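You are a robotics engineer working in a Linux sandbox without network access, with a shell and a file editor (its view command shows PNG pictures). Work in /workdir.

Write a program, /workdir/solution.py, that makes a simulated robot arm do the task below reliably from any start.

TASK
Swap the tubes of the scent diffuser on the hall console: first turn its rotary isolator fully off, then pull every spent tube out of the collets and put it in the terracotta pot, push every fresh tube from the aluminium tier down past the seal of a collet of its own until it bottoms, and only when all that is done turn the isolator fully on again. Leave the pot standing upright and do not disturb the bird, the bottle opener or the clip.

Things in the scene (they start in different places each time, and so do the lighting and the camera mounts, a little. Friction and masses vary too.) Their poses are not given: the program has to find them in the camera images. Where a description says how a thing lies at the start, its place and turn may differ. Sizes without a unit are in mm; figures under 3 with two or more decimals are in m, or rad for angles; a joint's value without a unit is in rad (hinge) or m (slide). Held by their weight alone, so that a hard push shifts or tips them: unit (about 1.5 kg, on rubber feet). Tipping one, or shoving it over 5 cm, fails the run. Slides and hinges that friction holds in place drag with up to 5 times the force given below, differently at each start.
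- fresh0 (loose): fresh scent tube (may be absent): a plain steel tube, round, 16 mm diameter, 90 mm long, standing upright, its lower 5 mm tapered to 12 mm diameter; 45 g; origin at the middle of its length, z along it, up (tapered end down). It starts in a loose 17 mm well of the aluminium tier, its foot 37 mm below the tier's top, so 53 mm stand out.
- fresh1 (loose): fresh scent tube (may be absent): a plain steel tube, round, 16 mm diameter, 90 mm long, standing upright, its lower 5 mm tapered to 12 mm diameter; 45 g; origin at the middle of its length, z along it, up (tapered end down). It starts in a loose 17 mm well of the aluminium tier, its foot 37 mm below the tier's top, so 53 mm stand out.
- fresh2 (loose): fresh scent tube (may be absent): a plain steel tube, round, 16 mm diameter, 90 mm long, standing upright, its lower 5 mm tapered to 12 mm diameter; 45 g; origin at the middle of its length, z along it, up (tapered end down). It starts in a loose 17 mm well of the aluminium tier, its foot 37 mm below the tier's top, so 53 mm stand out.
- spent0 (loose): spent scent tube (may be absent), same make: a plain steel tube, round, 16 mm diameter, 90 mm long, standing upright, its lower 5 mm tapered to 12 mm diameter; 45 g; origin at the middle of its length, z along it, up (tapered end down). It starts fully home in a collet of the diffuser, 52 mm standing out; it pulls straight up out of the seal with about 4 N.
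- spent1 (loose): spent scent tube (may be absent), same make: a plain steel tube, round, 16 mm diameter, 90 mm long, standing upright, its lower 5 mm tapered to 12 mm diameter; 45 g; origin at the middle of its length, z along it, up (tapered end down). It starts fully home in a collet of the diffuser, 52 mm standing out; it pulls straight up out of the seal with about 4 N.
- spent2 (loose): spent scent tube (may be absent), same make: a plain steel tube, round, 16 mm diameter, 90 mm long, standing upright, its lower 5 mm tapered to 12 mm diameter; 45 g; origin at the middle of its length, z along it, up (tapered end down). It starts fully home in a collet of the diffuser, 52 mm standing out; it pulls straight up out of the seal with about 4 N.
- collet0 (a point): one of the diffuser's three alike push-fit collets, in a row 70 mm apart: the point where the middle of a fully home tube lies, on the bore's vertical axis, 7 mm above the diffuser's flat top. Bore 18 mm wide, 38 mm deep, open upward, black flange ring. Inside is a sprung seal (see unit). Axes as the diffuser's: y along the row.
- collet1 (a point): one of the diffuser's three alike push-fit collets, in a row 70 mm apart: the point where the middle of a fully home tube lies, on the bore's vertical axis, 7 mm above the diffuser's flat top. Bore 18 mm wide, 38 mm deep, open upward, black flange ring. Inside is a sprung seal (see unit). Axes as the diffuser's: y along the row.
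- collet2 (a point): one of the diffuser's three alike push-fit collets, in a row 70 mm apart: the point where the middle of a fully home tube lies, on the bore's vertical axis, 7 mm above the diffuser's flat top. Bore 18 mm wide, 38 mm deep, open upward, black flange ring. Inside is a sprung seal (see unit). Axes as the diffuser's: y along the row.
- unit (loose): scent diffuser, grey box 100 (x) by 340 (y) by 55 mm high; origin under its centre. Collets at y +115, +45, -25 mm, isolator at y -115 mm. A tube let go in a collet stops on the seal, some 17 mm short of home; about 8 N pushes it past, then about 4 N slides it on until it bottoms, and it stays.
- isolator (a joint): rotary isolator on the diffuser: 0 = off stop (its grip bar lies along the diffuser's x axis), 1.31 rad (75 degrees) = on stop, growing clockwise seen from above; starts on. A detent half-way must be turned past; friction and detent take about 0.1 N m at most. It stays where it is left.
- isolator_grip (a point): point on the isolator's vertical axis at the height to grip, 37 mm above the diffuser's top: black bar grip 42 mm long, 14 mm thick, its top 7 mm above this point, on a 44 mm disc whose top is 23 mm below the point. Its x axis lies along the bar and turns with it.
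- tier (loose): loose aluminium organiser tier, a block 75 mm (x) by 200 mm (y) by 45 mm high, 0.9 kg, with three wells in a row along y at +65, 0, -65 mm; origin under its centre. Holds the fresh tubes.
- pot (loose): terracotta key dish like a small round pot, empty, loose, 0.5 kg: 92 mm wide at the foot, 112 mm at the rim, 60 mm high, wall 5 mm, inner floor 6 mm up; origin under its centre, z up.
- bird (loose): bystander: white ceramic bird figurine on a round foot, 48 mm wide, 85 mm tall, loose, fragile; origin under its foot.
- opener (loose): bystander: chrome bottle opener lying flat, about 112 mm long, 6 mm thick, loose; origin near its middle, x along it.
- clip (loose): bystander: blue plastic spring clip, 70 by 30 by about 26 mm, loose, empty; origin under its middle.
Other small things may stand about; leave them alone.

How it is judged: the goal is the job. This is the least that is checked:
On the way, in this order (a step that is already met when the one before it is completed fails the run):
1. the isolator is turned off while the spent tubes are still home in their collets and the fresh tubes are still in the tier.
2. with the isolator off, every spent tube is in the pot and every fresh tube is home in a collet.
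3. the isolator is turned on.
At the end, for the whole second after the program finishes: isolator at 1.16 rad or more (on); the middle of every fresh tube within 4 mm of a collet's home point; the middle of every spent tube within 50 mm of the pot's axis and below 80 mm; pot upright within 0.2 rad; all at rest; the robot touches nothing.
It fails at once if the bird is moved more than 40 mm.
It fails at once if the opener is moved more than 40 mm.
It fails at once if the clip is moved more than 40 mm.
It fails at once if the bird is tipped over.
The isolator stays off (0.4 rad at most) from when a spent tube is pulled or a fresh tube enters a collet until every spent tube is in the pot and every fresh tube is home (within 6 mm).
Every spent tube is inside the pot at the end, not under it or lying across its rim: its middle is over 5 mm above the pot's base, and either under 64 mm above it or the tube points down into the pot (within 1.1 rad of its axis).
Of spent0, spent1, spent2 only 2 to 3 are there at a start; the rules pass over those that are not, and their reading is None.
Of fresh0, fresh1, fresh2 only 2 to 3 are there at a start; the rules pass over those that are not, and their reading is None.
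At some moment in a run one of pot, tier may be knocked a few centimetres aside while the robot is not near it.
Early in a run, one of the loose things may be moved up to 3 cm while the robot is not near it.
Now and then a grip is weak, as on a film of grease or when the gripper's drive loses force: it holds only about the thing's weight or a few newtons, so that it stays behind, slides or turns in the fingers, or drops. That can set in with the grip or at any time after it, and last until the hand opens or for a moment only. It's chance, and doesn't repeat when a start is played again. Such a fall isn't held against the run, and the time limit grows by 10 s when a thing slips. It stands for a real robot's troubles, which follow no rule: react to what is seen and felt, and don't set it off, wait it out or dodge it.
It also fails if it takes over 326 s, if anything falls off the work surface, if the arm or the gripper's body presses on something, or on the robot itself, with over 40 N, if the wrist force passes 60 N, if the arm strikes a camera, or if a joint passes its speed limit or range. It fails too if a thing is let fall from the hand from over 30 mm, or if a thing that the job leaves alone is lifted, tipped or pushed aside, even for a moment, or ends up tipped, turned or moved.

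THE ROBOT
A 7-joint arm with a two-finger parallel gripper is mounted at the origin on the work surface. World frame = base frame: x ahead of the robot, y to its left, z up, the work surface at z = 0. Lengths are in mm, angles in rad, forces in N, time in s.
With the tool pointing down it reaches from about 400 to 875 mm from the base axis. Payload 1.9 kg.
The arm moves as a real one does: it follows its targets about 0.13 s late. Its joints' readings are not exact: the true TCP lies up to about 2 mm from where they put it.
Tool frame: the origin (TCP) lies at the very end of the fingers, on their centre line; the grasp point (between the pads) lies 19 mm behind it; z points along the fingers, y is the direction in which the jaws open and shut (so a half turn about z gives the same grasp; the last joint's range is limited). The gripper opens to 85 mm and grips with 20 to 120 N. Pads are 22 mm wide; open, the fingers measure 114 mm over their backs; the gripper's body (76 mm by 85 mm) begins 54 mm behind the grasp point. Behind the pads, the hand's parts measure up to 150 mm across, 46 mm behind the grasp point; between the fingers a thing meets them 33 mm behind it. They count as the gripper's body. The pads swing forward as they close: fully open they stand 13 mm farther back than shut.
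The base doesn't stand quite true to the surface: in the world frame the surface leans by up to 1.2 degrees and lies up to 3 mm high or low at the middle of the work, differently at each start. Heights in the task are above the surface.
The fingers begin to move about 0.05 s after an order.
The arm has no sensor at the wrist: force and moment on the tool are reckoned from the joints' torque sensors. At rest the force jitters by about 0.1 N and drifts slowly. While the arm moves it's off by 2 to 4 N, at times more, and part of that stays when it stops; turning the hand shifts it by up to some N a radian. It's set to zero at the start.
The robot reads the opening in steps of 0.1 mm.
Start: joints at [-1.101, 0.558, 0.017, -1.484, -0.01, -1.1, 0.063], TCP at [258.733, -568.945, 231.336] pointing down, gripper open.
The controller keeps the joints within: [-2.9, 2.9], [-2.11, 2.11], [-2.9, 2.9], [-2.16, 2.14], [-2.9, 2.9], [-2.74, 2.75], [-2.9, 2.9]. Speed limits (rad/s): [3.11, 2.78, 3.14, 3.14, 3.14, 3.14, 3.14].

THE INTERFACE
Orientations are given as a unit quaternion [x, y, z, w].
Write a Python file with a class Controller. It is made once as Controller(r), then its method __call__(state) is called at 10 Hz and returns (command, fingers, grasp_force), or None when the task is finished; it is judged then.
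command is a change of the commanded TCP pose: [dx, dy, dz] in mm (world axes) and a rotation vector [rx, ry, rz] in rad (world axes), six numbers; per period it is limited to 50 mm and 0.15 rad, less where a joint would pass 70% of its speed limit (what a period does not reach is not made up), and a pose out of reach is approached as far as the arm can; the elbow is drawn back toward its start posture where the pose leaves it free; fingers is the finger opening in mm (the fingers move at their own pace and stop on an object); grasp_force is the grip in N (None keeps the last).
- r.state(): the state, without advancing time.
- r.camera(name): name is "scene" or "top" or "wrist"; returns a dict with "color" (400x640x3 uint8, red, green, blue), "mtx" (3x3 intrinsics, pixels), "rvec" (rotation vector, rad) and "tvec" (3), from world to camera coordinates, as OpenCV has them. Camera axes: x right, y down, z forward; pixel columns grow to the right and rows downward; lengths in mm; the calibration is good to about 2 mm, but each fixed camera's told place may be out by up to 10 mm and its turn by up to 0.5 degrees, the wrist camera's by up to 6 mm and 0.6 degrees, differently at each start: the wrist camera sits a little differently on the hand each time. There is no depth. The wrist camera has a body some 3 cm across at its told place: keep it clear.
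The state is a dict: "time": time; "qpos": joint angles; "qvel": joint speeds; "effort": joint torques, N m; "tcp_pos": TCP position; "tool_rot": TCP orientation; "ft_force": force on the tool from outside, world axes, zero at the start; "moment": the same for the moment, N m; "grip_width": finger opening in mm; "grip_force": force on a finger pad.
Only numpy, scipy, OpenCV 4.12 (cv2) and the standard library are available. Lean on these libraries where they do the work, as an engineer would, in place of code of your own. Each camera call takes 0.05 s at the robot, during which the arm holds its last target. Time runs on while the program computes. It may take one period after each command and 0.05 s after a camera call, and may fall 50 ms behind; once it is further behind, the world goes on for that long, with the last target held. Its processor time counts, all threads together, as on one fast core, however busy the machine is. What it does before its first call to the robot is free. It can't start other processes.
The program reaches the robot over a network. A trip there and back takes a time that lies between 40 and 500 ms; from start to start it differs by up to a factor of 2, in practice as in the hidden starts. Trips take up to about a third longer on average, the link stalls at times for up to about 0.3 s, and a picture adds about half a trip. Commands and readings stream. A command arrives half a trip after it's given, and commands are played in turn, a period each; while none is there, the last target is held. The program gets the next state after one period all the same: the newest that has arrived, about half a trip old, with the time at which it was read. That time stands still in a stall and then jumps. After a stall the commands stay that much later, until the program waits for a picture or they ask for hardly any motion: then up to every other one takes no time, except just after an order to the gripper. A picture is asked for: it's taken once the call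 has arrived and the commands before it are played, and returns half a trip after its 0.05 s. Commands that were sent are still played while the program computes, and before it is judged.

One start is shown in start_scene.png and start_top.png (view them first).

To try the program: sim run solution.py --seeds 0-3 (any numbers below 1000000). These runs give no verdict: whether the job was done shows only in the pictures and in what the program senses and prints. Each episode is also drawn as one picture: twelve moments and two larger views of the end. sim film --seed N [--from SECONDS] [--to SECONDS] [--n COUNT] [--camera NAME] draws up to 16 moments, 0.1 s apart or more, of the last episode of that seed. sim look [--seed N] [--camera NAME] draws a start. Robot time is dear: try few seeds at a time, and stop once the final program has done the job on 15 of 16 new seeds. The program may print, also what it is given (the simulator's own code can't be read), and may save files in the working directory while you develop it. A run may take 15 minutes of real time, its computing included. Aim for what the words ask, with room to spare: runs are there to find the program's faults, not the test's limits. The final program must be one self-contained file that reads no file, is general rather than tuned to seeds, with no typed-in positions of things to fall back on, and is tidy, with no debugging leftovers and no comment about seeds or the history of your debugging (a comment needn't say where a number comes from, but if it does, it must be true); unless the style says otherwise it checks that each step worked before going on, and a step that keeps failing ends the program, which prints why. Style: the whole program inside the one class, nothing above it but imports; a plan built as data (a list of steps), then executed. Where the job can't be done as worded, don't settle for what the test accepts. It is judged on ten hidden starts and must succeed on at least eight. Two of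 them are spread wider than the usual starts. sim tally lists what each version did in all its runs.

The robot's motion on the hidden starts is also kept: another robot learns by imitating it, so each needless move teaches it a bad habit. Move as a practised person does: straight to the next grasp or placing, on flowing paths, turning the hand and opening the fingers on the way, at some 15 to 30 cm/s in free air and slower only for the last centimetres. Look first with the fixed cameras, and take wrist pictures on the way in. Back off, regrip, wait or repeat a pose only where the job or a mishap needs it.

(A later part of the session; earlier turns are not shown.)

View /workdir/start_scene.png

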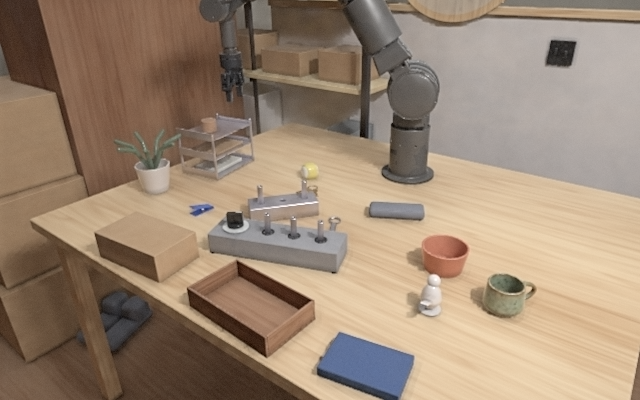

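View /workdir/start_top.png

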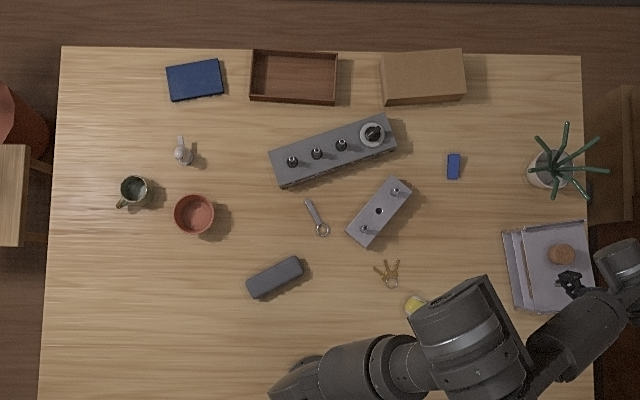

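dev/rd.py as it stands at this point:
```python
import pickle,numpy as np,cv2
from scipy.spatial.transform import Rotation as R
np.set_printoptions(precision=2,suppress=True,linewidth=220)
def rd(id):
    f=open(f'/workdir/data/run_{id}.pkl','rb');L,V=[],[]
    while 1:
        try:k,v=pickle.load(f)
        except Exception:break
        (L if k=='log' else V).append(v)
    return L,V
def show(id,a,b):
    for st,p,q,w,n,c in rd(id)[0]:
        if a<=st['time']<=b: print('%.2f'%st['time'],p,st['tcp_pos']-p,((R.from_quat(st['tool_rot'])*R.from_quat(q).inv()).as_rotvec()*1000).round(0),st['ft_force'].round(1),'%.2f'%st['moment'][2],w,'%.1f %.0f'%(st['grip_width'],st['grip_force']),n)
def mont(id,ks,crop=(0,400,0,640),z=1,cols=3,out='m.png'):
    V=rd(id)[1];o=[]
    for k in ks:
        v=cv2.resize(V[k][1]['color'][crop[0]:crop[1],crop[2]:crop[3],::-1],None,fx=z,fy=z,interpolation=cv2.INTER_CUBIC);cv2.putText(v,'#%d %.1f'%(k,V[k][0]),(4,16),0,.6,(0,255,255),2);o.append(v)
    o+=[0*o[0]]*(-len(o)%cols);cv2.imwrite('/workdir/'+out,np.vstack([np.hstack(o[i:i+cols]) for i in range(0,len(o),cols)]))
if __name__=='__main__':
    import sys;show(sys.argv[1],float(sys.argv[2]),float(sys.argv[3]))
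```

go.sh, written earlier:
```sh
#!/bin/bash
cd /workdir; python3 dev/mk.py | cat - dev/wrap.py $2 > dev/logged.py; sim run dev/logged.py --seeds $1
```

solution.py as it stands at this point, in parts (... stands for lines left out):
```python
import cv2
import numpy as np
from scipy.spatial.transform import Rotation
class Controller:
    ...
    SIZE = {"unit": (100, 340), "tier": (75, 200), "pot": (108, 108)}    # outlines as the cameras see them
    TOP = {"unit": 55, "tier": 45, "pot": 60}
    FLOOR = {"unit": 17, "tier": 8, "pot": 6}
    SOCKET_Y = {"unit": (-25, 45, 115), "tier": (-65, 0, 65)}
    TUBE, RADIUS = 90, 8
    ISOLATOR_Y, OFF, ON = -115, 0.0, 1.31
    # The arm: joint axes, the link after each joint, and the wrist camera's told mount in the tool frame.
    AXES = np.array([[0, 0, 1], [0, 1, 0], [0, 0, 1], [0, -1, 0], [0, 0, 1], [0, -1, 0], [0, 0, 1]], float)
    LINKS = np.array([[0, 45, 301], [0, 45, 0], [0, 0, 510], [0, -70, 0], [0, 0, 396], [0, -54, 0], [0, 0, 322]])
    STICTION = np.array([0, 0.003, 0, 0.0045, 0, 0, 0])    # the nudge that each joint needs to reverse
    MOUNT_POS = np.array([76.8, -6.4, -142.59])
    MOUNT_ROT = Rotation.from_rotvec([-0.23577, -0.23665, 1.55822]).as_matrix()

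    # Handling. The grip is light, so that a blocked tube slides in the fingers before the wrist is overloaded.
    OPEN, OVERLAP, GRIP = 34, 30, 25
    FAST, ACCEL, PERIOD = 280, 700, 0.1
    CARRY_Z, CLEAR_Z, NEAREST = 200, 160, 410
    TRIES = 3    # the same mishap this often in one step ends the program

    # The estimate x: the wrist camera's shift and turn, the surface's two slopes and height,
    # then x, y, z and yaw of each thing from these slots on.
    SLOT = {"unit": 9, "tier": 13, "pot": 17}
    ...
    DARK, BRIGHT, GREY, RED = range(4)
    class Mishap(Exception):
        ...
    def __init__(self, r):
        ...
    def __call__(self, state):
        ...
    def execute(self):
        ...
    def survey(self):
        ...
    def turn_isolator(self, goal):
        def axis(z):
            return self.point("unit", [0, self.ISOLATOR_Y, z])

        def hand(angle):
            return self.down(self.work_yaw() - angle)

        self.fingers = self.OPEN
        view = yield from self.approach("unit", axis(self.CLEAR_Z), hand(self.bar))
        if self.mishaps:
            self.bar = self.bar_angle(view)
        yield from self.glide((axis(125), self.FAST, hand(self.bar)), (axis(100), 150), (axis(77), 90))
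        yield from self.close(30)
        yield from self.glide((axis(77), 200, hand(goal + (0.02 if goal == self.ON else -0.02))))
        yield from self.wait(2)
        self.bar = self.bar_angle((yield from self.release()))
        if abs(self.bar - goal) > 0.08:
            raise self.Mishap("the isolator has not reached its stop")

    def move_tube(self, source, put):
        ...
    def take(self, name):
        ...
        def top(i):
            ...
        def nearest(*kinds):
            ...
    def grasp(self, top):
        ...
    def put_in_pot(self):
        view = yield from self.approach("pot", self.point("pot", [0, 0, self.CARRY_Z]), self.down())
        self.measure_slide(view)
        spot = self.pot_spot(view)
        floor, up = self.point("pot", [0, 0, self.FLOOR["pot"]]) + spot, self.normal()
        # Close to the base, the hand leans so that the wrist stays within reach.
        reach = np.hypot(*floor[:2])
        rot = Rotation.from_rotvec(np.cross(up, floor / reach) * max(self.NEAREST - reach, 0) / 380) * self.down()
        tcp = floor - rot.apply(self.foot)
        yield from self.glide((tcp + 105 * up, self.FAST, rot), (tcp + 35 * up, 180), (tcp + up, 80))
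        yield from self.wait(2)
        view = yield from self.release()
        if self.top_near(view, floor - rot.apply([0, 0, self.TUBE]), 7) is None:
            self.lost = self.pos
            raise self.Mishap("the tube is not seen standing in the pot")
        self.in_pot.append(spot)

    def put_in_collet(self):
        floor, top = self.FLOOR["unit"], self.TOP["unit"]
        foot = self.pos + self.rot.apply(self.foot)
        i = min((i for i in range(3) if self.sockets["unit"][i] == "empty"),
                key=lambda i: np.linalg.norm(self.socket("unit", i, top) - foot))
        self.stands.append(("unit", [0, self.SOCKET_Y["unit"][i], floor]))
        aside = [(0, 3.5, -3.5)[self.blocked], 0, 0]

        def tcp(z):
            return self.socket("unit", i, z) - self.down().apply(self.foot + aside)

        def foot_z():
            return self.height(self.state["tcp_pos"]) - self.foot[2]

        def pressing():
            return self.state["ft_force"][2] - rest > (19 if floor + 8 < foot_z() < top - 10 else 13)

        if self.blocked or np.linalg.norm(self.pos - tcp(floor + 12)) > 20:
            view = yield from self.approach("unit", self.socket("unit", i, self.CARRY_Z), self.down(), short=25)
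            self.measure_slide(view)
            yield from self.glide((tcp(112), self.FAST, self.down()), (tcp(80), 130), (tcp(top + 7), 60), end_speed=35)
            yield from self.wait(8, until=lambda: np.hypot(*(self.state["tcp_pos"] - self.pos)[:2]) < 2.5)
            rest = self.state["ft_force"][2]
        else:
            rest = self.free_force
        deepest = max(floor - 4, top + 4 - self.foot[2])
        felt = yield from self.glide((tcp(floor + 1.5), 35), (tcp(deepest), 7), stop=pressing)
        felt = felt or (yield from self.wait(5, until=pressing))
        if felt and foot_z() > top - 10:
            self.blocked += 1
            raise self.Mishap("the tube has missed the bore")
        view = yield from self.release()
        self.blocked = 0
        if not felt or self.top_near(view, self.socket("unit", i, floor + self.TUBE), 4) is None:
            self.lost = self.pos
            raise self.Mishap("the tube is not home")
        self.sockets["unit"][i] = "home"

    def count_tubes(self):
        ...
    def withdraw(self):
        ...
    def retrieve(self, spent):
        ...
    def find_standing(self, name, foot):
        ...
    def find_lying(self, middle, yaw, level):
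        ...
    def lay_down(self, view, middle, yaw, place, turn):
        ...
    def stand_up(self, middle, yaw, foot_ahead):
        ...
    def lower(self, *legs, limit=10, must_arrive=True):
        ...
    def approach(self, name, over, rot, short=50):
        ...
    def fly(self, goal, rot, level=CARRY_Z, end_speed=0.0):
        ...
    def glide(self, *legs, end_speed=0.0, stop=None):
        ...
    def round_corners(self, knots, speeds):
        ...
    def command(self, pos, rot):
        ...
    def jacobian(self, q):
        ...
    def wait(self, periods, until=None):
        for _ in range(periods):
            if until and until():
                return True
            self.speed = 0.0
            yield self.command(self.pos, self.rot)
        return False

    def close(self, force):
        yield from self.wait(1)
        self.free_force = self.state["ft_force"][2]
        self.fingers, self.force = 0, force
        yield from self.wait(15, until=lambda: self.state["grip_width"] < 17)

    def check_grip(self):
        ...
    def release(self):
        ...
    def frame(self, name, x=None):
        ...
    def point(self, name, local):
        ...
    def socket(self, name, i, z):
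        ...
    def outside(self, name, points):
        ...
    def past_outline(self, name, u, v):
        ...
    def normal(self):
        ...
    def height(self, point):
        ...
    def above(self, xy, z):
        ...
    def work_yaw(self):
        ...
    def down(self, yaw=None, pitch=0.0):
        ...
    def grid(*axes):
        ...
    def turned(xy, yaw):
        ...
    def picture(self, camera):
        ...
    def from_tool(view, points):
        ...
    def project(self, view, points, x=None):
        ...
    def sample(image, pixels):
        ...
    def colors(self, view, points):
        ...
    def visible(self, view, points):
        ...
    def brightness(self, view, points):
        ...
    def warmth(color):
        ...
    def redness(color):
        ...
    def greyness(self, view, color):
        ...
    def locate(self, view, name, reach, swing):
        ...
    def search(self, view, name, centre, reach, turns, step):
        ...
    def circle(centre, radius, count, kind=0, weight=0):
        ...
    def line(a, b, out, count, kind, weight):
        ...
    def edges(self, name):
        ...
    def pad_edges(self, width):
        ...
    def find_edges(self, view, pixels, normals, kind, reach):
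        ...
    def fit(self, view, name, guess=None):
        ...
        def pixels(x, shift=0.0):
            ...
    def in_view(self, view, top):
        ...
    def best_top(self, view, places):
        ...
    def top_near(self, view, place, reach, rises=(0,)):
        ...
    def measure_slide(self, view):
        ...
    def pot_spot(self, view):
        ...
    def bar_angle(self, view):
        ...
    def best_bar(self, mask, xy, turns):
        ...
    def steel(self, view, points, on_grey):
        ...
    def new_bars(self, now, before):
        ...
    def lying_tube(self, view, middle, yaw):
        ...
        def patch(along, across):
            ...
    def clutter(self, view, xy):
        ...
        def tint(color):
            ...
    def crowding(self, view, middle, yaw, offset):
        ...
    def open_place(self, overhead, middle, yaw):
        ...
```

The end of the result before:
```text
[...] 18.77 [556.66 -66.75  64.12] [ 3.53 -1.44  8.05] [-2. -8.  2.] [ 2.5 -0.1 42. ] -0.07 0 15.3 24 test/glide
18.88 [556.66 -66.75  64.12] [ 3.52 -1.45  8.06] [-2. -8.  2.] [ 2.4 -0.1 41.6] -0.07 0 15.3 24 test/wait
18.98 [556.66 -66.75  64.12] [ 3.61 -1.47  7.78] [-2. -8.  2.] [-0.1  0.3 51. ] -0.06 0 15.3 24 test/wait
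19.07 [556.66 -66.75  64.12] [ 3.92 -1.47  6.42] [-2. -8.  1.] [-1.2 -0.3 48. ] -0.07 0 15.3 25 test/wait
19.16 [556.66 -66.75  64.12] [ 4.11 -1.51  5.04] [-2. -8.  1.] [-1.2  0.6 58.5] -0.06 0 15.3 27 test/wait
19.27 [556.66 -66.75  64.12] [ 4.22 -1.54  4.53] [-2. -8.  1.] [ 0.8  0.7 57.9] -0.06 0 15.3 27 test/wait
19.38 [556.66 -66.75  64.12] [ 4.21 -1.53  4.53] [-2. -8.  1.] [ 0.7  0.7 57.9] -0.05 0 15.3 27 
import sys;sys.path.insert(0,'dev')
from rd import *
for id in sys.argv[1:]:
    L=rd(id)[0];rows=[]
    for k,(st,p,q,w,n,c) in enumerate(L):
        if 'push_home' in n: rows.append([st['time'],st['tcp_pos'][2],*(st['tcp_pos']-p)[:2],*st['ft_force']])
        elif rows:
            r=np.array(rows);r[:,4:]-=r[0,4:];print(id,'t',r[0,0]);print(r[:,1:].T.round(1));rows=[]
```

```bash
cd /workdir && ls -t data/run_*; cat > dev/gr.py <<'E'
import sys,glob,os;sys.path.insert(0,'dev')
from rd import *
for f in sorted(glob.glob('data/run_*'),key=os.path.getmtime):
    id=f[9:-4];L=rd(id)[0]
    print('==',id)
    seg=[]
    for st,p,q,w,n,c in L+[(None,0,0,34,'',0)]:
        if w<17: seg.append((st['time'],st['grip_width'],st['grip_force'],st['ft_force'][2],n))
        else:
            if st is not None and seg and st['grip_width']<17 and st['grip_force']>5: seg.append((st['time'],st['grip_width'],st['grip_force'],st['ft_force'][2],n)); continue
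            a=np.array([s[:4] for s in seg if s[1]<17 and s[2]>5])
            if len(a)>8:
                k=a[:,3].argmax();print('  t%.0f'%a[0,0],seg[-8][4].split('/')[:2][-1],'w %.2f N %.1f'%(np.median(a[:,1]),np.median(a[:,2])),'wr',a[3:,1].min().round(2),a[3:,1].max().round(2),'peak F %.0f at N %.0f ratio %.2f'%(a[k,3],a[k,2],a[k,3]/a[k,2]))
            seg=[]
E
python3 dev/gr.py
```

```text
data/run_300622.pkl
data/run_120949.pkl
data/run_92452.pkl
data/run_344317.pkl
data/run_876880.pkl
data/run_521903.pkl
data/run_906626.pkl
data/run_665522.pkl
data/run_968702.pkl
data/run_254301.pkl
data/run_740497.pkl
data/run_983713.pkl
== 983713
  t4 settle w 13.35 N 37.0 wr 13.35 13.35 peak F 38 at N 37 ratio 1.01
  t10 settle w 15.15 N 25.7 wr 15.15 15.15 peak F 33 at N 29 ratio 1.12
  t18 glide w 15.15 N 26.3 wr 15.15 15.15 peak F 22 at N 28 ratio 0.76
  t25 glide w 15.15 N 26.6 wr 15.15 15.15 peak F 29 at N 30 ratio 0.97
  t36 glide w 15.15 N 26.3 wr 15.15 15.15 peak F 29 at N 29 ratio 1.00
  t46 settle w 13.35 N 35.4 wr 13.35 13.35 peak F 46 at N 39 ratio 1.18
== 740497
  t4 glide w 13.50 N 33.1 wr 13.5 13.5 peak F 41 at N 33 ratio 1.22
  t9 put_in_pot w 15.15 N 27.1 wr 15.15 15.15 peak F 7 at N 28 ratio 0.24
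  t17 put_in_pot w 15.15 N 27.0 wr 15.15 15.15 peak F 7 at N 28 ratio 0.24
== 254301
  t4 glide w 13.35 N 36.2 wr 13.35 13.35 peak F 41 at N 36 ratio 1.14
  t9 put_in_pot w 15.15 N 27.1 wr 15.15 15.15 peak F 4 at N 27 ratio 0.14
  t16 put_in_pot w 15.15 N 26.9 wr 15.15 15.15 peak F 14 at N 28 ratio 0.50
  t22 put_in_pot w 15.15 N 26.9 wr 15.15 15.15 peak F 9 at N 28 ratio 0.31
  t30 put_in_collet w 15.15 N 27.0 wr 15.15 15.15 peak F 26 at N 30 ratio 0.87
  t39 put_in_collet w 15.15 N 27.1 wr 15.15 15.15 peak F 30 at N 30 ratio 1.00
  t49 put_in_collet w 15.15 N 27.0 wr 15.15 15.15 peak F 26 at N 29 ratio 0.87
  t58 glide w 13.35 N 34.0 wr 13.35 13.35 peak F 30 at N 35 ratio 0.86
== 968702
  t4 glide w 13.35 N 35.4 wr 13.35 13.35 peak F 38 at N 36 ratio 1.05
  t9 put_in_pot w 15.15 N 27.0 wr 15.15 15.15 peak F 4 at N 28 ratio 0.15
  t17 put_in_pot w 15.15 N 26.9 wr 15.15 15.15 peak F 7 at N 28 ratio 0.25
  t25 put_in_pot w 15.15 N 27.0 wr 15.15 15.15 peak F 6 at N 28 ratio 0.23
  t34 put_in_collet w 15.15 N 27.0 wr 15.15 15.15 peak F 33 at N 30 ratio 1.10
  t43 put_in_collet w 14.85 N 33.5 wr 14.85 14.85 peak F 19 at N 36 ratio 0.53
  t52 put_in_collet w 15.00 N 30.4 wr 15.0 15.0 peak F 13 at N 32 ratio 0.40
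  t61 glide w 13.35 N 34.5 wr 13.35 13.35 peak F 26 at N 36 ratio 0.72
== 665522
  t4 glide w 13.35 N 35.9 wr 13.35 13.35 peak F 38 at N 36 ratio 1.06
  t9 glide w 15.00 N 27.0 wr 15.0 15.0 peak F 7 at N 29 ratio 0.24
  t15 glide w 15.15 N 26.0 wr 15.15 15.15 peak F 7 at N 9 ratio 0.79
  t21 glide w 15.00 N 27.2 wr 15.0 15.0 peak F 5 at N 28 ratio 0.18
== 906626
  t4 glide w 13.35 N 32.1 wr 13.35 13.35 peak F 37 at N 33 ratio 1.14
  t9 glide w 15.15 N 26.9 wr 15.15 15.15 peak F 5 at N 27 ratio 0.18
  t15 glide w 15.00 N 27.0 wr 15.0 15.0 peak F 5 at N 27 ratio 0.20
  t21 glide w 15.15 N 26.8 wr 15.15 15.15 peak F 2 at N 27 ratio 0.09
== 521903
  t4 glide w 13.50 N 32.7 wr 13.5 13.5 peak F 39 at N 33 ratio 1.17
  t12 put_in_pot w 15.00 N 27.8 wr 15.0 15.0 peak F 2 at N 28 ratio 0.05
  t28 retrieve w 13.80 N 43.1 wr 13.8 13.8 peak F 16 at N 45 ratio 0.37
  t41 retrieve w 12.90 N 38.9 wr 12.9 12.9 peak F 16 at N 40 ratio 0.41
  t51 put_in_pot w 15.00 N 30.6 wr 15.0 15.0 peak F 7 at N 31 ratio 0.22
  t61 put_in_pot w 15.15 N 26.7 wr 15.15 15.15 peak F 4 at N 27 ratio 0.16
  t68 put_in_pot w 15.15 N 27.0 wr 15.15 15.15 peak F 5 at N 27 ratio 0.17
  t77 put_in_collet w 15.15 N 27.4 wr 15.15 15.15 peak F 10 at N 28 ratio 0.36
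== 876880
  t4 glide w 13.35 N 34.0 wr 13.35 13.35 peak F 30 at N 35 ratio 0.88
  t9 put_in_pot w 15.15 N 26.8 wr 15.15 15.15 peak F 0 at N 27 ratio 0.02
  t21 retrieve w 14.10 N 39.8 wr 14.1 14.1 peak F 6 at N 40 ratio 0.14
  t37 retrieve w 13.35 N 39.0 wr 13.35 13.5 peak F 14 at N 40 ratio 0.34
== 344317
  t4 glide w 13.50 N 33.9 wr 13.5 13.5 peak F 46 at N 34 ratio 1.34
  t9 put_in_pot w 15.15 N 27.0 wr 15.15 15.15 peak F 0 at N 27 ratio 0.01
  t20 retrieve w 14.10 N 40.2 wr 14.1 14.1 peak F 10 at N 41 ratio 0.25
  t34 retrieve w 13.35 N 39.0 wr 13.35 13.35 peak F 10 at N 40 ratio 0.26
  t45 put_in_pot w 15.00 N 28.5 wr 15.0 15.0 peak F 11 at N 30 ratio 0.39
  t53 put_in_pot w 15.15 N 26.8 wr 15.15 15.15 peak F 15 at N 28 ratio 0.52
  t63 put_in_collet w 15.00 N 28.8 wr 15.0 15.0 peak F 5 at N 28 ratio 0.20
== 92452
  t4 glide w 13.35 N 32.2 wr 13.35 13.35 peak F 39 at N 33 ratio 1.20
  t9 put_in_pot w 15.00 N 26.9 wr 15.0 15.0 peak F 8 at N 27 ratio 0.29
  t17 put_in_pot w 15.15 N 26.6 wr 15.15 15.15 peak F 6 at N 27 ratio 0.21
  t25 put_in_pot w 15.00 N 27.0 wr 15.0 15.0 peak F 9 at N 28 ratio 0.32
  t33 put_in_collet w 15.00 N 26.9 wr 15.0 15.0 peak F 29 at N 29 ratio 0.97
  t41 put_in_collet w 15.00 N 27.0 wr 15.0 15.0 peak F 20 at N 29 ratio 0.70
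  t50 glide w 13.35 N 34.2 wr 13.35 13.35 peak F 23 at N 36 ratio 0.65
== 120949
  t4 glide w 13.35 N 35.3 wr 13.35 13.35 peak F 40 at N 36 ratio 1.11
  t10 put_in_pot w 15.00 N 27.1 wr 15.0 15.0 peak F 2 at N 27 ratio 0.09
  t18 put_in_pot w 15.00 N 26.9 wr 15.0 15.0 peak F 5 at N 27 ratio 0.18
  t25 put_in_pot w 15.15 N 26.6 wr 15.15 15.15 peak F 10 at N 27 ratio 0.35
  t33 put_in_collet w 15.00 N 27.2 wr 15.0 15.15 peak F 28 at N 30 ratio 0.93
  t42 put_in_collet w 15.00 N 27.3 wr 15.0 15.15 peak F 29 at N 30 ratio 0.98
  t52 put_in_collet w 15.00 N 28.5 wr 15.0 15.0 peak F 30 at N 31 ratio 0.95
  t61 glide w 13.35 N 34.4 wr 13.35 13.35 peak F 30 at N 36 ratio 0.82
== 300622
  t4 glide w 13.50 N 32.9 wr 13.5 13.95 peak F 40 at N 33 ratio 1.20
  t9 glide w 15.30 N 21.1 wr 14.85 15.6 peak F 59 at N 27 ratio 2.18
```

```bash
cd /workdir && python3 dev/rd.py 344317 3.4 6.6 | cut -c1-150;  python3 dev/rd.py 120949 3.4 6.4 | cut -c1-150; python3 dev/rd.py 120949 35 38.6 | cut -c1-150
```

```text
3.50 [ 512.01 -116.9    89.1 ] [-4.75 -5.32 38.39] [-5.  2. -2.] [-1.8  2.9  1.2] 0.27 34 34.0 0 turn_isolator/glide
3.60 [ 512.   -116.89   80.5 ] [ 0.8  -2.69 32.6 ] [-4. -0. -1.] [-1.3  2.4 -0.3] 0.21 34 34.0 0 turn_isolator/glide
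3.69 [ 511.99 -116.89   76.98] [ 2.58 -1.47 25.76] [-3. -2. -0.] [0.  5.1 0.3] 0.29 34 34.0 0 turn_isolator/glide
3.79 [ 511.99 -116.89   76.98] [ 1.79 -0.4  16.45] [-3. -2. -0.] [-0.7  4.5  1.5] 0.30 34 34.0 0 turn_isolator/close/wait
3.90 [ 511.99 -116.89   76.98] [1.42 0.51 7.69] [-2. -2. -0.] [-2.3  5.1  0.7] 0.45 0 34.0 0 turn_isolator/close/wait
4.00 [ 511.99 -116.89   76.98] [0.75 1.12 2.3 ] [-2.  0.  1.] [-0.7  2.2  0.9] 0.16 0 34.0 0 turn_isolator/close/wait
4.10 [ 511.99 -116.89   76.98] [0.6  1.25 0.93] [-2.  0.  2.] [-1.9  2.9  0.6] 0.29 0 29.2 0 turn_isolator/close/wait
4.18 [ 511.99 -116.89   76.98] [0.7  1.25 0.91] [ -2.  -0. -27.] [-2.   2.9  0.5] 0.29 0 16.9 0 turn_isolator/glide
4.29 [ 511.99 -116.89   76.98] [0.43 1.27 0.89] [ -2.   0. -59.] [-5.7  4.4 13.9] 0.36 0 13.5 32 turn_isolator/glide
4.38 [ 511.99 -116.89   76.98] [0.42 1.24 0.89] [  -2.    0. -132.] [-5.6  5.7 13.9] 0.34 0 13.5 32 turn_isolator/glide
4.49 [ 511.99 -116.89   76.98] [0.43 1.5  0.83] [   0.    0. -205.] [-6.   2.3 16.5] 0.19 0 13.5 30 turn_isolator/glide
4.60 [ 511.99 -116.89   76.98] [0.28 1.51 0.78] [   3.    0. -264.] [-5.   2.1 22.2] 0.21 0 13.5 31 turn_isolator/glide
4.68 [ 511.99 -116.89   76.98] [0.21 1.51 0.63] [   2.    2. -303.] [-5.6  2.4 35.5] 0.12 0 13.5 33 turn_isolator/glide
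4.79 [ 511.99 -116.89   76.98] [0.06 1.47 0.58] [   3.    2. -308.] [-7.2  2.9 39.3] 0.11 0 13.5 33 turn_isolator/glide
4.89 [ 511.99 -116.89   76.98] [-0.12  1.44  0.56] [   3.    3. -311.] [-6.5  1.2 41.1] -0.09 0 13.5 33 turn_isolator/glide
4.99 [ 511.99 -116.89   76.98] [-0.31  1.39  0.55] [   3.    3. -312.] [-8.2  2.5 42.5] 0.03 0 13.5 34 turn_isolator/glide
5.08 [ 511.99 -116.89   76.98] [-0.48  1.35  0.53] [   3.    4. -319.] [-6.7  1.  44.5] -0.25 0 13.5 34 turn_isolator/glide
5.19 [ 511.99 -116.89   76.98] [-0.67  1.27  0.52] [   3.    4. -312.] [-6.9  1.3 44.2] -0.26 0 13.5 34 turn_isolator/glide
5.28 [ 511.99 -116.89   76.98] [-0.82  1.21  0.51] [   3.    4. -327.] [-7.  -0.6 44.4] -0.32 0 13.5 34 turn_isolator/glide
5.39 [ 511.99 -116.89   76.98] [-1.    1.09  0.51] [   3.    5. -312.] [-8.2 -1.1 44.7] -0.23 0 13.5 34 turn_isolator/glide
5.47 [ 511.99 -116.89   76.98] [-1.13  0.99  0.51] [   3.    5. -327.] [-6.3 -0.1 45.7] -0.43 0 13.5 34 turn_isolator/glide
5.58 [ 511.99 -116.89   76.98] [-1.27  0.87  0.5 ] [   2.    5. -326.] [-6.1 -0.3 43.8] -0.47 0 13.5 34 turn_isolator/glide
5.69 [ 511.99 -116.89   76.98] [-1.42  0.71  0.5 ] [   2.    5. -297.] [-5.9 -2.9 43.3] -0.48 0 13.5 34 turn_isolator/glide
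5.79 [ 511.99 -116.89   76.98] [-1.54  0.55  0.5 ] [   3.    5. -242.] [-4.6 -3.5 45.1] -0.58 0 13.5 34 turn_isolator/glide
5.87 [ 511.99 -116.89   76.98] [-1.61  0.45  0.5 ] [   3.    6. -206.] [-6.8 -4.6 45.7] -0.39 0 13.5 34 turn_isolator/glide
5.97 [ 511.99 -116.89   76.98] [-1.7   0.31  0.5 ] [   3.    5. -125.] [-5.  -4.8 45.7] -0.54 0 13.5 34 turn_isolator/wait
6.09 [ 511.99 -116.89   76.98] [-1.77  0.18  0.51] [  4.   5. -59.] [-4.7 -5.7 44. ] -0.50 0 13.5 34 turn_isolator/wait
6.19 [ 511.99 -116.89   76.98] [-1.79  0.13  0.51] [  4.   5. -26.] [-4.7 -6.7 43.4] -0.50 34 13.5 34 turn_isolator/release/wait
6.28 [ 511.99 -116.89   76.98] [-1.69  0.13  0.5 ] [  4.   5. -11.] [-4.4 -5.9 40.4] -0.72 34 13.5 34 turn_isolator/release/wait
6.40 [ 512.   -116.89   80.02] [-1.21  0.64 -2.97] [ 4.  2. -1.] [ 6.3  0.3 -1.2] -0.43 34 18.1 0 move_tube/take/approach/fly/glide
3.41 [ 613.09 -138.74   97.04] [-17.48  -2.5   44.65] [ -0.   1. -16.] [-1.6  0.9  3.5] 0.03 34 34.0 0 turn_isolator/glide
3.50 [ 613.06 -138.74   88.35] [-8.67 -1.71 41.29] [-0.  3. -9.] [0.5 1.3 0.5] -0.19 34 34.0 0 turn_isolator/glide
3.62 [ 613.03 -138.73   80.  ] [-2.97 -0.73 33.65] [-0.  4. -3.] [-0.6  0.9  1.9] -0.06 34 34.0 0 turn_isolator/glide
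3.73 [ 613.01 -138.72   76.65] [ 0.71 -0.67 26.92] [-1. -0. -1.] [-0.6 -0.   1.9] 0.06 34 34.0 0 turn_isolator/glide
3.81 [ 613.01 -138.72   76.65] [ 2.58 -0.68 20.11] [-2. -4. -0.] [ 1.2 -0.   2.3] -0.09 34 34.0 0 turn_isolator/close/wait
3.92 [ 613.01 -138.72   76.65] [ 1.78 -0.19 10.24] [-2. -3.  0.] [-0.2  0.4  2.2] -0.05 0 34.0 0 turn_isolator/close/wait
4.03 [ 613.01 -138.72   76.65] [0.87 0.16 3.56] [-1. -1.  0.] [-0.3 -0.4 -0.1] 0.10 0 34.0 0 turn_isolator/close/wait
4.12 [ 613.01 -138.72   76.65] [0.59 0.31 1.21] [-1. -0.  1.] [ 0. -0.  0.] -0.00 0 34.0 0 turn_isolator/close/wait
4.22 [ 613.01 -138.72   76.65] [0.72 0.38 1.  ] [-1. -1.  1.] [-0.1  0.2  0.5] -0.01 0 21.9 0 turn_isolator/close/wait
4.33 [ 613.01 -138.72   76.65] [0.31 0.32 0.97] [ -1.  -0. -28.] [-6.7 -1.2 16.2] -0.08 0 13.3 33 turn_isolator/glide
4.42 [ 613.01 -138.72   76.65] [0.31 0.32 0.97] [ -1.  -0. -61.] [-6.8 -2.  15.8] -0.04 0 13.3 33 turn_isolator/glide
4.52 [ 613.01 -138.72   76.65] [0.31 0.33 0.97] [  -2.   -0. -135.] [-6.8 -1.9 16. ] -0.01 0 13.3 33 turn_isolator/glide
4.62 [ 613.01 -138.72   76.65] [0.32 0.17 0.98] [  -3.   -0. -213.] [-7.4  4.8 13.8] -0.25 0 13.3 33 turn_isolator/glide
4.72 [ 613.01 -138.72   76.65] [0.2  0.41 1.02] [  -6.    1. -272.] [-4.8 -5.2  9.5] -0.05 0 13.3 32 turn_isolator/glide
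4.80 [ 613.01 -138.72   76.65] [0.23 0.39 0.88] [  -8.    1. -325.] [-7.3 -4.4 22.9] -0.01 0 13.3 34 turn_isolator/glide
4.80 [ 613.01 -138.72   76.65] [0.23 0.39 0.88] [  -8.    1. -413.] [-7.3 -4.4 22.9] -0.01 0 13.3 34 turn_isolator/glide
4.80 [ 613.01 -138.72   76.65] [0.23 0.39 0.88] [  -9.    1. -501.] [-7.3 -4.4 22.9] -0.01 0 13.3 34 turn_isolator/glide
5.12 [ 613.01 -138.72   76.65] [0.12 0.37 0.79] [  -7.    2. -369.] [-8.3 -5.5 29.7] -0.08 0 13.3 35 turn_isolator/glide
5.22 [ 613.01 -138.72   76.65] [0.1  0.3  0.73] [  -8.    2. -428.] [-8.7 -3.4 34.5] 0.06 0 13.3 35 turn_isolator/glide
5.32 [ 613.01 -138.72   76.65] [0.1  0.34 0.72] [  -9.    3. -455.] [-7.6 -4.6 35.1] -0.12 0 13.3 35 turn_isolator/glide
5.42 [ 613.01 -138.72   76.65] [0.03 0.33 0.72] [  -8.    3. -455.] [-7.3 -4.4 35.7] -0.27 0 13.3 35 turn_isolator/glide
5.51 [ 613.01 -138.72   76.65] [-0.    0.32  0.72] [  -8.    3. -471.] [-8.9 -4.5 35.4] -0.20 0 13.3 35 turn_isolator/glide
5.54 [ 613.01 -138.72   76.65] [-0.02  0.31  0.72] [  -8.    3. -530.] [-10.5  -5.7  35. ] 0.00 0 13.3 35 turn_isolator/glide
5.72 [ 613.01 -138.72   76.65] [-0.09  0.25  0.71] [  -8.    3. -463.] [-9.6 -7.1 35.9] 0.24 0 13.3 35 turn_isolator/glide
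5.83 [ 613.01 -138.72   76.65] [-0.14  0.24  0.7 ] [  -8.    3. -441.] [-10.2  -7.1  35.5] 0.15 0 13.3 35 turn_isolator/glide
5.92 [ 613.01 -138.72   76.65] [-0.15  0.2   0.7 ] [  -7.    3. -393.] [-8.1 -5.8 36. ] 0.06 0 13.3 36 turn_isolator/glide
6.01 [ 613.01 -138.72   76.65] [-0.16  0.16  0.68] [  -7.    3. -341.] [-9.7 -7.4 37. ] 0.28 0 13.3 36 turn_isolator/glide
6.12 [ 613.01 -138.72   76.65] [-0.17  0.12  0.67] [  -6.    3. -246.] [-10.9  -7.2  38.4] 0.20 0 13.3 36 turn_isolator/wait
6.22 [ 613.01 -138.72   76.65] [-0.17  0.09  0.65] [  -6.    3. -160.] [-13.3  -6.   38.8] -0.15 0 13.3 36 turn_isolator/wait
6.32 [ 613.01 -138.72   76.65] [-0.18  0.05  0.65] [ -5.   3. -88.] [-13.   -7.7  39.6] 0.12 34 13.3 36 turn_isolator/release/wait
35.26 [613.43 -53.53 178.57] [-16.81 -11.43  24.95] [-1. -5. -6.] [-0.6 -3.6 -0.4] 0.37 0 15.0 27 move_tube/put_in_collet/glide
35.39 [617.8  -51.14 166.69] [-20.04 -12.49  36.25] [-1. -4. -5.] [-2.9 -4.   1.2] 0.14 0 15.0 27 move_tube/put_in_collet/glide
35.48 [619.29 -50.22 155.11] [-19.2  -11.59  44.82] [-1. -1. -5.] [-3.  -3.5  1.5] 0.17 0 15.0 27 move_tube/put_in_collet/glide
35.56 [619.26 -50.07 144.12] [-12.68  -8.15  47.27] [-1. -2. -3.] [ 0.9 -3.4  2. ] 0.50 0 15.0 27 move_tube/put_in_collet/glide
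35.69 [619.2  -50.01 137.68] [-6.14 -2.59 34.03] [ 1.  5. -0.] [ 0.1 -2.3  0.6] 0.34 0 15.0 27 move_tube/put_in_collet/glide
35.78 [619.16 -49.95 132.26] [-2.08 -1.03 28.6 ] [1. 4. 0.] [-0.5 -1.8  0.7] 0.14 0 15.0 27 move_tube/put_in_collet/glide
35.89 [619.11 -49.89 126.84] [ 2.3  -0.62 26.09] [ 0. -3.  0.] [ 0.6 -2.7  2. ] 0.34 0 15.0 27 move_tube/put_in_collet/glide
35.99 [619.07 -49.84 121.87] [ 2.12 -0.23 23.08] [ 0. -4.  1.] [-0.2 -2.6  1.2] 0.32 0 15.0 27 move_tube/put_in_collet/glide
36.09 [619.04 -49.8  118.45] [ 1.33  0.22 19.72] [ 0. -3.  1.] [ 0.6 -2.4  2.4] 0.39 0 15.0 27 move_tube/put_in_collet/glide
36.20 [619.02 -49.76 115.03] [ 1.09  0.66 17.04] [ 0. -3.  2.] [ 0.6 -1.4  1.8] 0.26 0 15.0 27 move_tube/put_in_collet/glide
36.27 [618.99 -49.73 111.6 ] [ 0.95  0.92 16.85] [ 0. -3.  2.] [-1.  -3.9  1.9] 0.38 0 15.0 27 move_tube/put_in_collet/glide
36.39 [618.96 -49.69 108.18] [ 0.59  1.39 14.14] [ 0. -2.  3.] [-0.3 -2.6  2.7] 0.28 0 15.0 27 move_tube/put_in_collet/glide
36.49 [618.93 -49.65 104.75] [ 0.52  1.71 13.84] [ 0. -1.  4.] [-0.4 -3.8  1.5] 0.44 0 15.0 27 move_tube/put_in_collet/glide
36.59 [618.9  -49.62 101.33] [ 0.56  1.75 13.92] [ 0. -2.  4.] [-1.3 -2.6  2.1] 0.17 0 15.0 27 move_tube/put_in_collet/glide
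36.69 [618.87 -49.58  97.91] [ 0.45  0.91 13.93] [ 0. -2.  2.] [-1.4 -3.3  1.8] 0.24 0 15.0 27 move_tube/put_in_collet/glide
36.78 [618.85 -49.54  94.48] [ 0.34  0.22 14.15] [ 0. -1.  1.] [ 0.6 -2.4  2.4] 0.38 0 15.0 27 move_tube/put_in_collet/glide
36.88 [618.82 -49.51  91.06] [ 0.27 -0.22 14.08] [ 0. -1.  0.] [-0.1 -3.9  2.7] 0.50 0 15.0 27 move_tube/put_in_collet/glide
36.97 [618.79 -49.47  87.64] [ 0.24 -0.39 14.61] [ 0. -1.  0.] [ 0.4 -3.   2.5] 0.42 0 15.0 27 move_tube/put_in_collet/glide
37.09 [618.76 -49.43  84.21] [ 0.21 -0.47 13.74] [ 0. -1. -0.] [-0.1 -2.2  2. ] 0.27 0 15.0 27 move_tube/put_in_collet/glide
37.18 [618.73 -49.4   80.79] [ 0.22 -0.59 14.27] [ 0. -1.  0.] [-1.9 -1.9 12.2] 0.18 0 15.0 28 move_tube/put_in_collet/glide
37.29 [618.71 -49.37  78.29] [ 0.6  -0.99 13.77] [-1. -2.  0.] [-2.5 -2.9  8.7] 0.17 0 15.0 28 move_tube/put_in_collet/glide
37.36 [618.71 -49.36  77.6 ] [ 0.39 -1.19 12.08] [-1. -2. -0.] [-1.  -2.5  8.6] 0.20 0 15.0 28 move_tube/put_in_collet/glide
37.48 [618.7  -49.36  76.92] [ 0.27 -1.3   8.31] [-1. -2. -0.] [-1.7 -4.1  7.9] 0.24 0 15.0 28 move_tube/put_in_collet/glide
37.59 [618.7  -49.35  76.23] [ 0.16 -1.27  5.48] [-1. -1. -1.] [-1.9 -4.9  7.2] 0.29 0 15.0 28 move_tube/put_in_collet/glide
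37.68 [618.69 -49.34  75.55] [ 0.05 -1.23  4.12] [-0. -1. -1.] [-2.  -4.7  6.7] 0.20 0 15.0 28 move_tube/put_in_collet/glide
37.78 [618.69 -49.33  74.86] [ 0.05 -1.17  3.79] [-0. -1. -1.] [-1.9 -3.6  6.4] 0.04 0 15.0 28 move_tube/put_in_collet/glide
37.88 [618.68 -49.33  74.18] [ 0.1  -1.25  3.88] [-1. -1. -0.] [-2.1 -3.4  7. ] 0.13 0 15.0 28 move_tube/put_in_collet/glide
37.99 [618.67 -49.32  73.49] [ 0.13 -1.27  3.91] [-1. -1. -0.] [-2.3 -2.7  8.2] 0.04 0 15.0 28 move_tube/put_in_collet/glide
38.09 [618.67 -49.32  73.49] [ 0.38 -1.36  3.73] [-1. -2. -0.] [-3.3 -2.2 16.4] 0.02 34 15.0 29 move_tube/put_in_collet/release/wait
38.20 [618.67 -49.32  73.49] [ 0.62 -1.38  3.65] [-1. -2. -0.] [-4.7 -1.7 22.6] -0.01 34 15.1 29 move_tube/put_in_collet/release/wait
38.27 [618.7  -49.36  76.91] [ 0.74 -1.37  0.15] [-1. -3. -0.] [-5.6 -1.1 27.7] -0.01 34 15.1 30 move_tube/take/approach/fly/glide
```

```bash
cd /workdir/dev && python3 -c "
import rd,cv2,numpy as np
rd.mont(120949,[6,8,9,11,12],(100,400,170,470),1.3,5,'m1.png')
rd.mont(92452,[6,8,9,11,12],(100,400,170,470),1.3,5,'m2.png')
cv2.imwrite('../m.png',np.vstack([cv2.imread('../m1.png'),cv2.imread('../m2.png')]))" 2>&1 || (cd .. && python3 -c "print(1)")
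```

View /workdir/m.png

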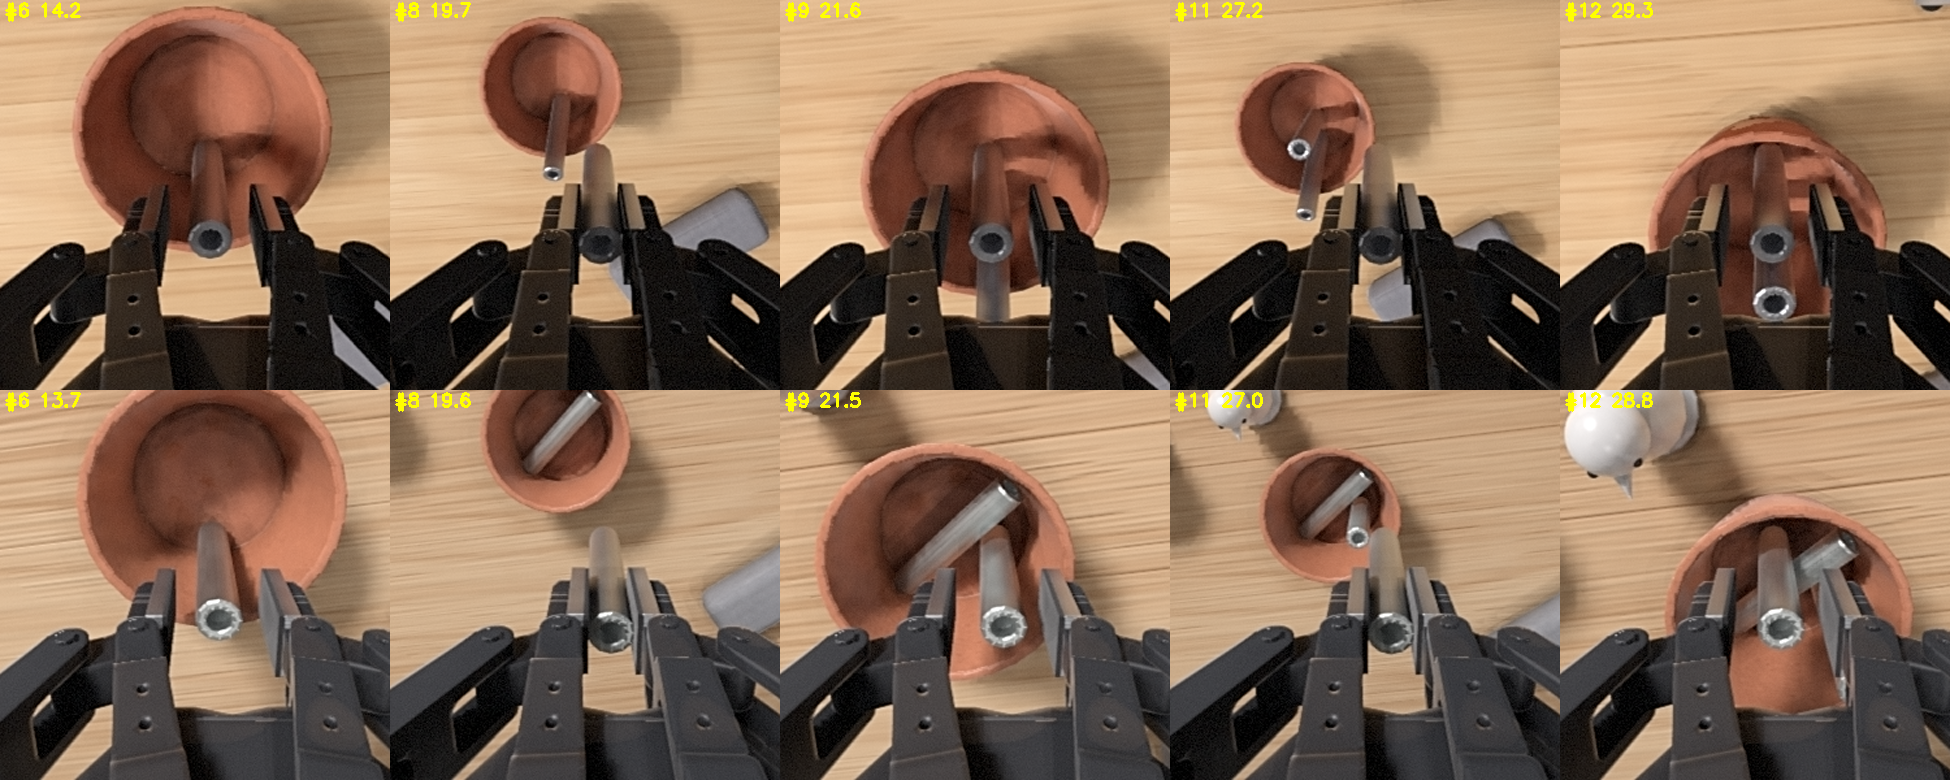

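```bash
cd /workdir && python3 - <<'E'
s=open('solution.py').read()
def rep(a,b):
    global s
    assert s.count(a)==1,a
    s=s.replace(a,b)
rep("""    # Handling. The grip is light, so that a blocked tube slides in the fingers before the wrist is overloaded.
    OPEN, OVERLAP, GRIP = 34, 30, 25
""","""    # Handling. The arm is stiff, so for work in contact the fingers are set just under the thing's thickness:
    # it then slides between them before the wrist is overloaded.
    OPEN, OVERLAP, GRIP = 34, 30, 25
    TURN_WIDTH, PUSH_WIDTH, SET_DOWN_WIDTH = 13.8, 15.3, 15.6
""")
rep("""        yield from self.close(30)
        yield from self.glide((axis(77), 200, hand(goal + (0.02 if goal == self.ON else -0.02))))
""","""        yield from self.close(40, self.TURN_WIDTH)
        yield from self.glide((axis(77), 200, hand(goal + (0.03 if goal == self.ON else -0.03))))
""")
rep("""        yield from self.glide((tcp + 105 * up, self.FAST, rot), (tcp + 35 * up, 180), (tcp + up, 80))
""","""        yield from self.glide((tcp + 105 * up, self.FAST, rot), (tcp + 45 * up, 180), end_speed=160)
        self.fingers = self.SET_DOWN_WIDTH
        yield from self.glide((tcp + 30 * up, 160), (tcp + up, 80))
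""")
rep("""        deepest = max(floor - 4,""","""        self.fingers = self.PUSH_WIDTH - 0.15 * bool(self.mishaps)
        deepest = max(floor - 4,""")
rep("""    def close(self, force):""","""    def close(self, force, width=0):""")
rep("self.fingers, self.force = 0, force","self.fingers, self.force = width, force")
open('solution.py','w').write(s)
E
sed -i 's/if w<17: seg/if w<17: seg/' dev/gr.py; dev/go.sh 11 | grep -v "top\|unit\|tier"; dev/go.sh 13 | grep -v " top\| unit\| tier"; python3 dev/gr.py | tail -18
```

```text
seed 11: ran (54.15 s)
  peaks (forces smoothed over 0.04 s; joint_speed as a share of its limit): {'wrist_N': 34.0, 'joint_speed': 0.24}
  printed:
    id 300622
    0.0 #1 None 1.00 [ 4.44 -1.08 -1.35  0.  ] [ 0. -2. -3.  0.  0.] 0.0
       bar 0.010 1.13
    11.4 #5 pot 0.84 [ 397.1  -324.21    0.     -0.  ] [ 1. -5. -3.  5. -7.] -0.7
       slide 1.4 0.41
       spot [-26.   0.   0.]
    19.6 #8 pot 0.88 [ 397.11 -324.59    0.      0.  ] [ 1. -5. -2.  7. -7.] -0.7
       slide 4.6 0.32
       spot [0. 0. 0.]
       slide 7.0 0.32
    29.6 s, fit a fresh tube: the tube has missed the bore
       slide -0.9 0.32
    34.3 s, fit a fresh tube: the tube is not home
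       slide 1.0 0.23
       bar 1.315 0.83
    Done at 52.7 s: 2 spent tubes in the pot, 2 fresh ones home, the isolator at 1.32 rad.
seed 11 drawn, picture: /workdir/pics/film_44_11.png
1 run
seed 13: ran (66.16 s, 0.06 s of it while the program computed)
  peaks (forces smoothed over 0.04 s; joint_speed as a share of its limit): {'wrist_N': 25.0, 'joint_speed': 0.24}
  printed:
    id 55264
    0.0 #1 None 1.00 [-0.07 -2.53  2.94 -0.  ] [-0. -2. -2.  0.  0.] 0.0
       bar -0.012 0.96
    11.6 #5 pot 0.82 [407.77 366.06   0.     0.  ] [-5. -3. -2. -6.  7.] -1.4
       slide 1.0 0.25
       spot [-26.   0.   0.]
    20.3 #8 pot 0.71 [407.81 366.23   0.     0.  ] [-6. -3. -1. -6.  7.] -1.3
       slide 0.7 0.31
       spot [0. 0. 0.]
    29.3 #11 pot 0.76 [407.29 367.04   0.     0.  ] [-6. -3. -1. -7.  7.] -1.3
       slide 0.4 0.25
       spot [26. -0. -0.]
       slide 1.2 0.26
       slide 1.7 0.22
       slide 1.3 0.22
       bar 1.315 0.64
    Done at 64.6 s: 3 spent tubes in the pot, 3 fresh ones home, the isolator at 1.32 rad.
seed 13 drawn, picture: /workdir/pics/film_45_13.png
1 run
  t61 glide w 13.35 N 34.4 wr 13.35 13.35 peak F 30 at N 36 ratio 0.82
== 300622
  t4 glide w 13.95 N 12.4 wr 13.95 14.25 peak F 24 at N 12 ratio 2.03
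  t9 put_in_pot w 15.15 N 26.8 wr 15.15 15.6 peak F 3 at N 27 ratio 0.12
  t17 put_in_pot w 15.15 N 25.7 wr 14.85 15.6 peak F 4 at N 26 ratio 0.16
  t26 put_in_collet w 15.45 N 17.7 wr 15.15 15.45 peak F 38 at N 20 ratio 1.91
  t37 put_in_collet w 15.30 N 22.7 wr 15.3 15.3 peak F 29 at N 24 ratio 1.19
  t41 put_in_collet w 15.15 N 26.8 wr 15.15 15.45 peak F 34 at N 20 ratio 1.71
  t49 glide w 13.95 N 8.9 wr 13.95 13.95 peak F 20 at N 10 ratio 2.01
== 55264
  t4 glide w 13.95 N 9.4 wr 13.95 13.95 peak F 21 at N 10 ratio 2.20
  t9 put_in_pot w 15.15 N 27.0 wr 15.15 15.6 peak F 7 at N 28 ratio 0.25
  t18 put_in_pot w 15.15 N 26.9 wr 15.15 15.6 peak F 8 at N 27 ratio 0.28
  t27 put_in_pot w 15.15 N 26.9 wr 15.15 15.6 peak F 10 at N 28 ratio 0.36
  t35 put_in_collet w 15.15 N 27.1 wr 15.15 15.45 peak F 26 at N 19 ratio 1.34
  t44 put_in_collet w 15.15 N 27.2 wr 15.15 15.45 peak F 21 at N 19 ratio 1.14
  t53 put_in_collet w 15.15 N 27.1 wr 15.15 15.45 peak F 24 at N 19 ratio 1.26
  t61 glide w 13.95 N 7.9 wr 13.95 13.95 peak F 19 at N 18 ratio 1.07
```

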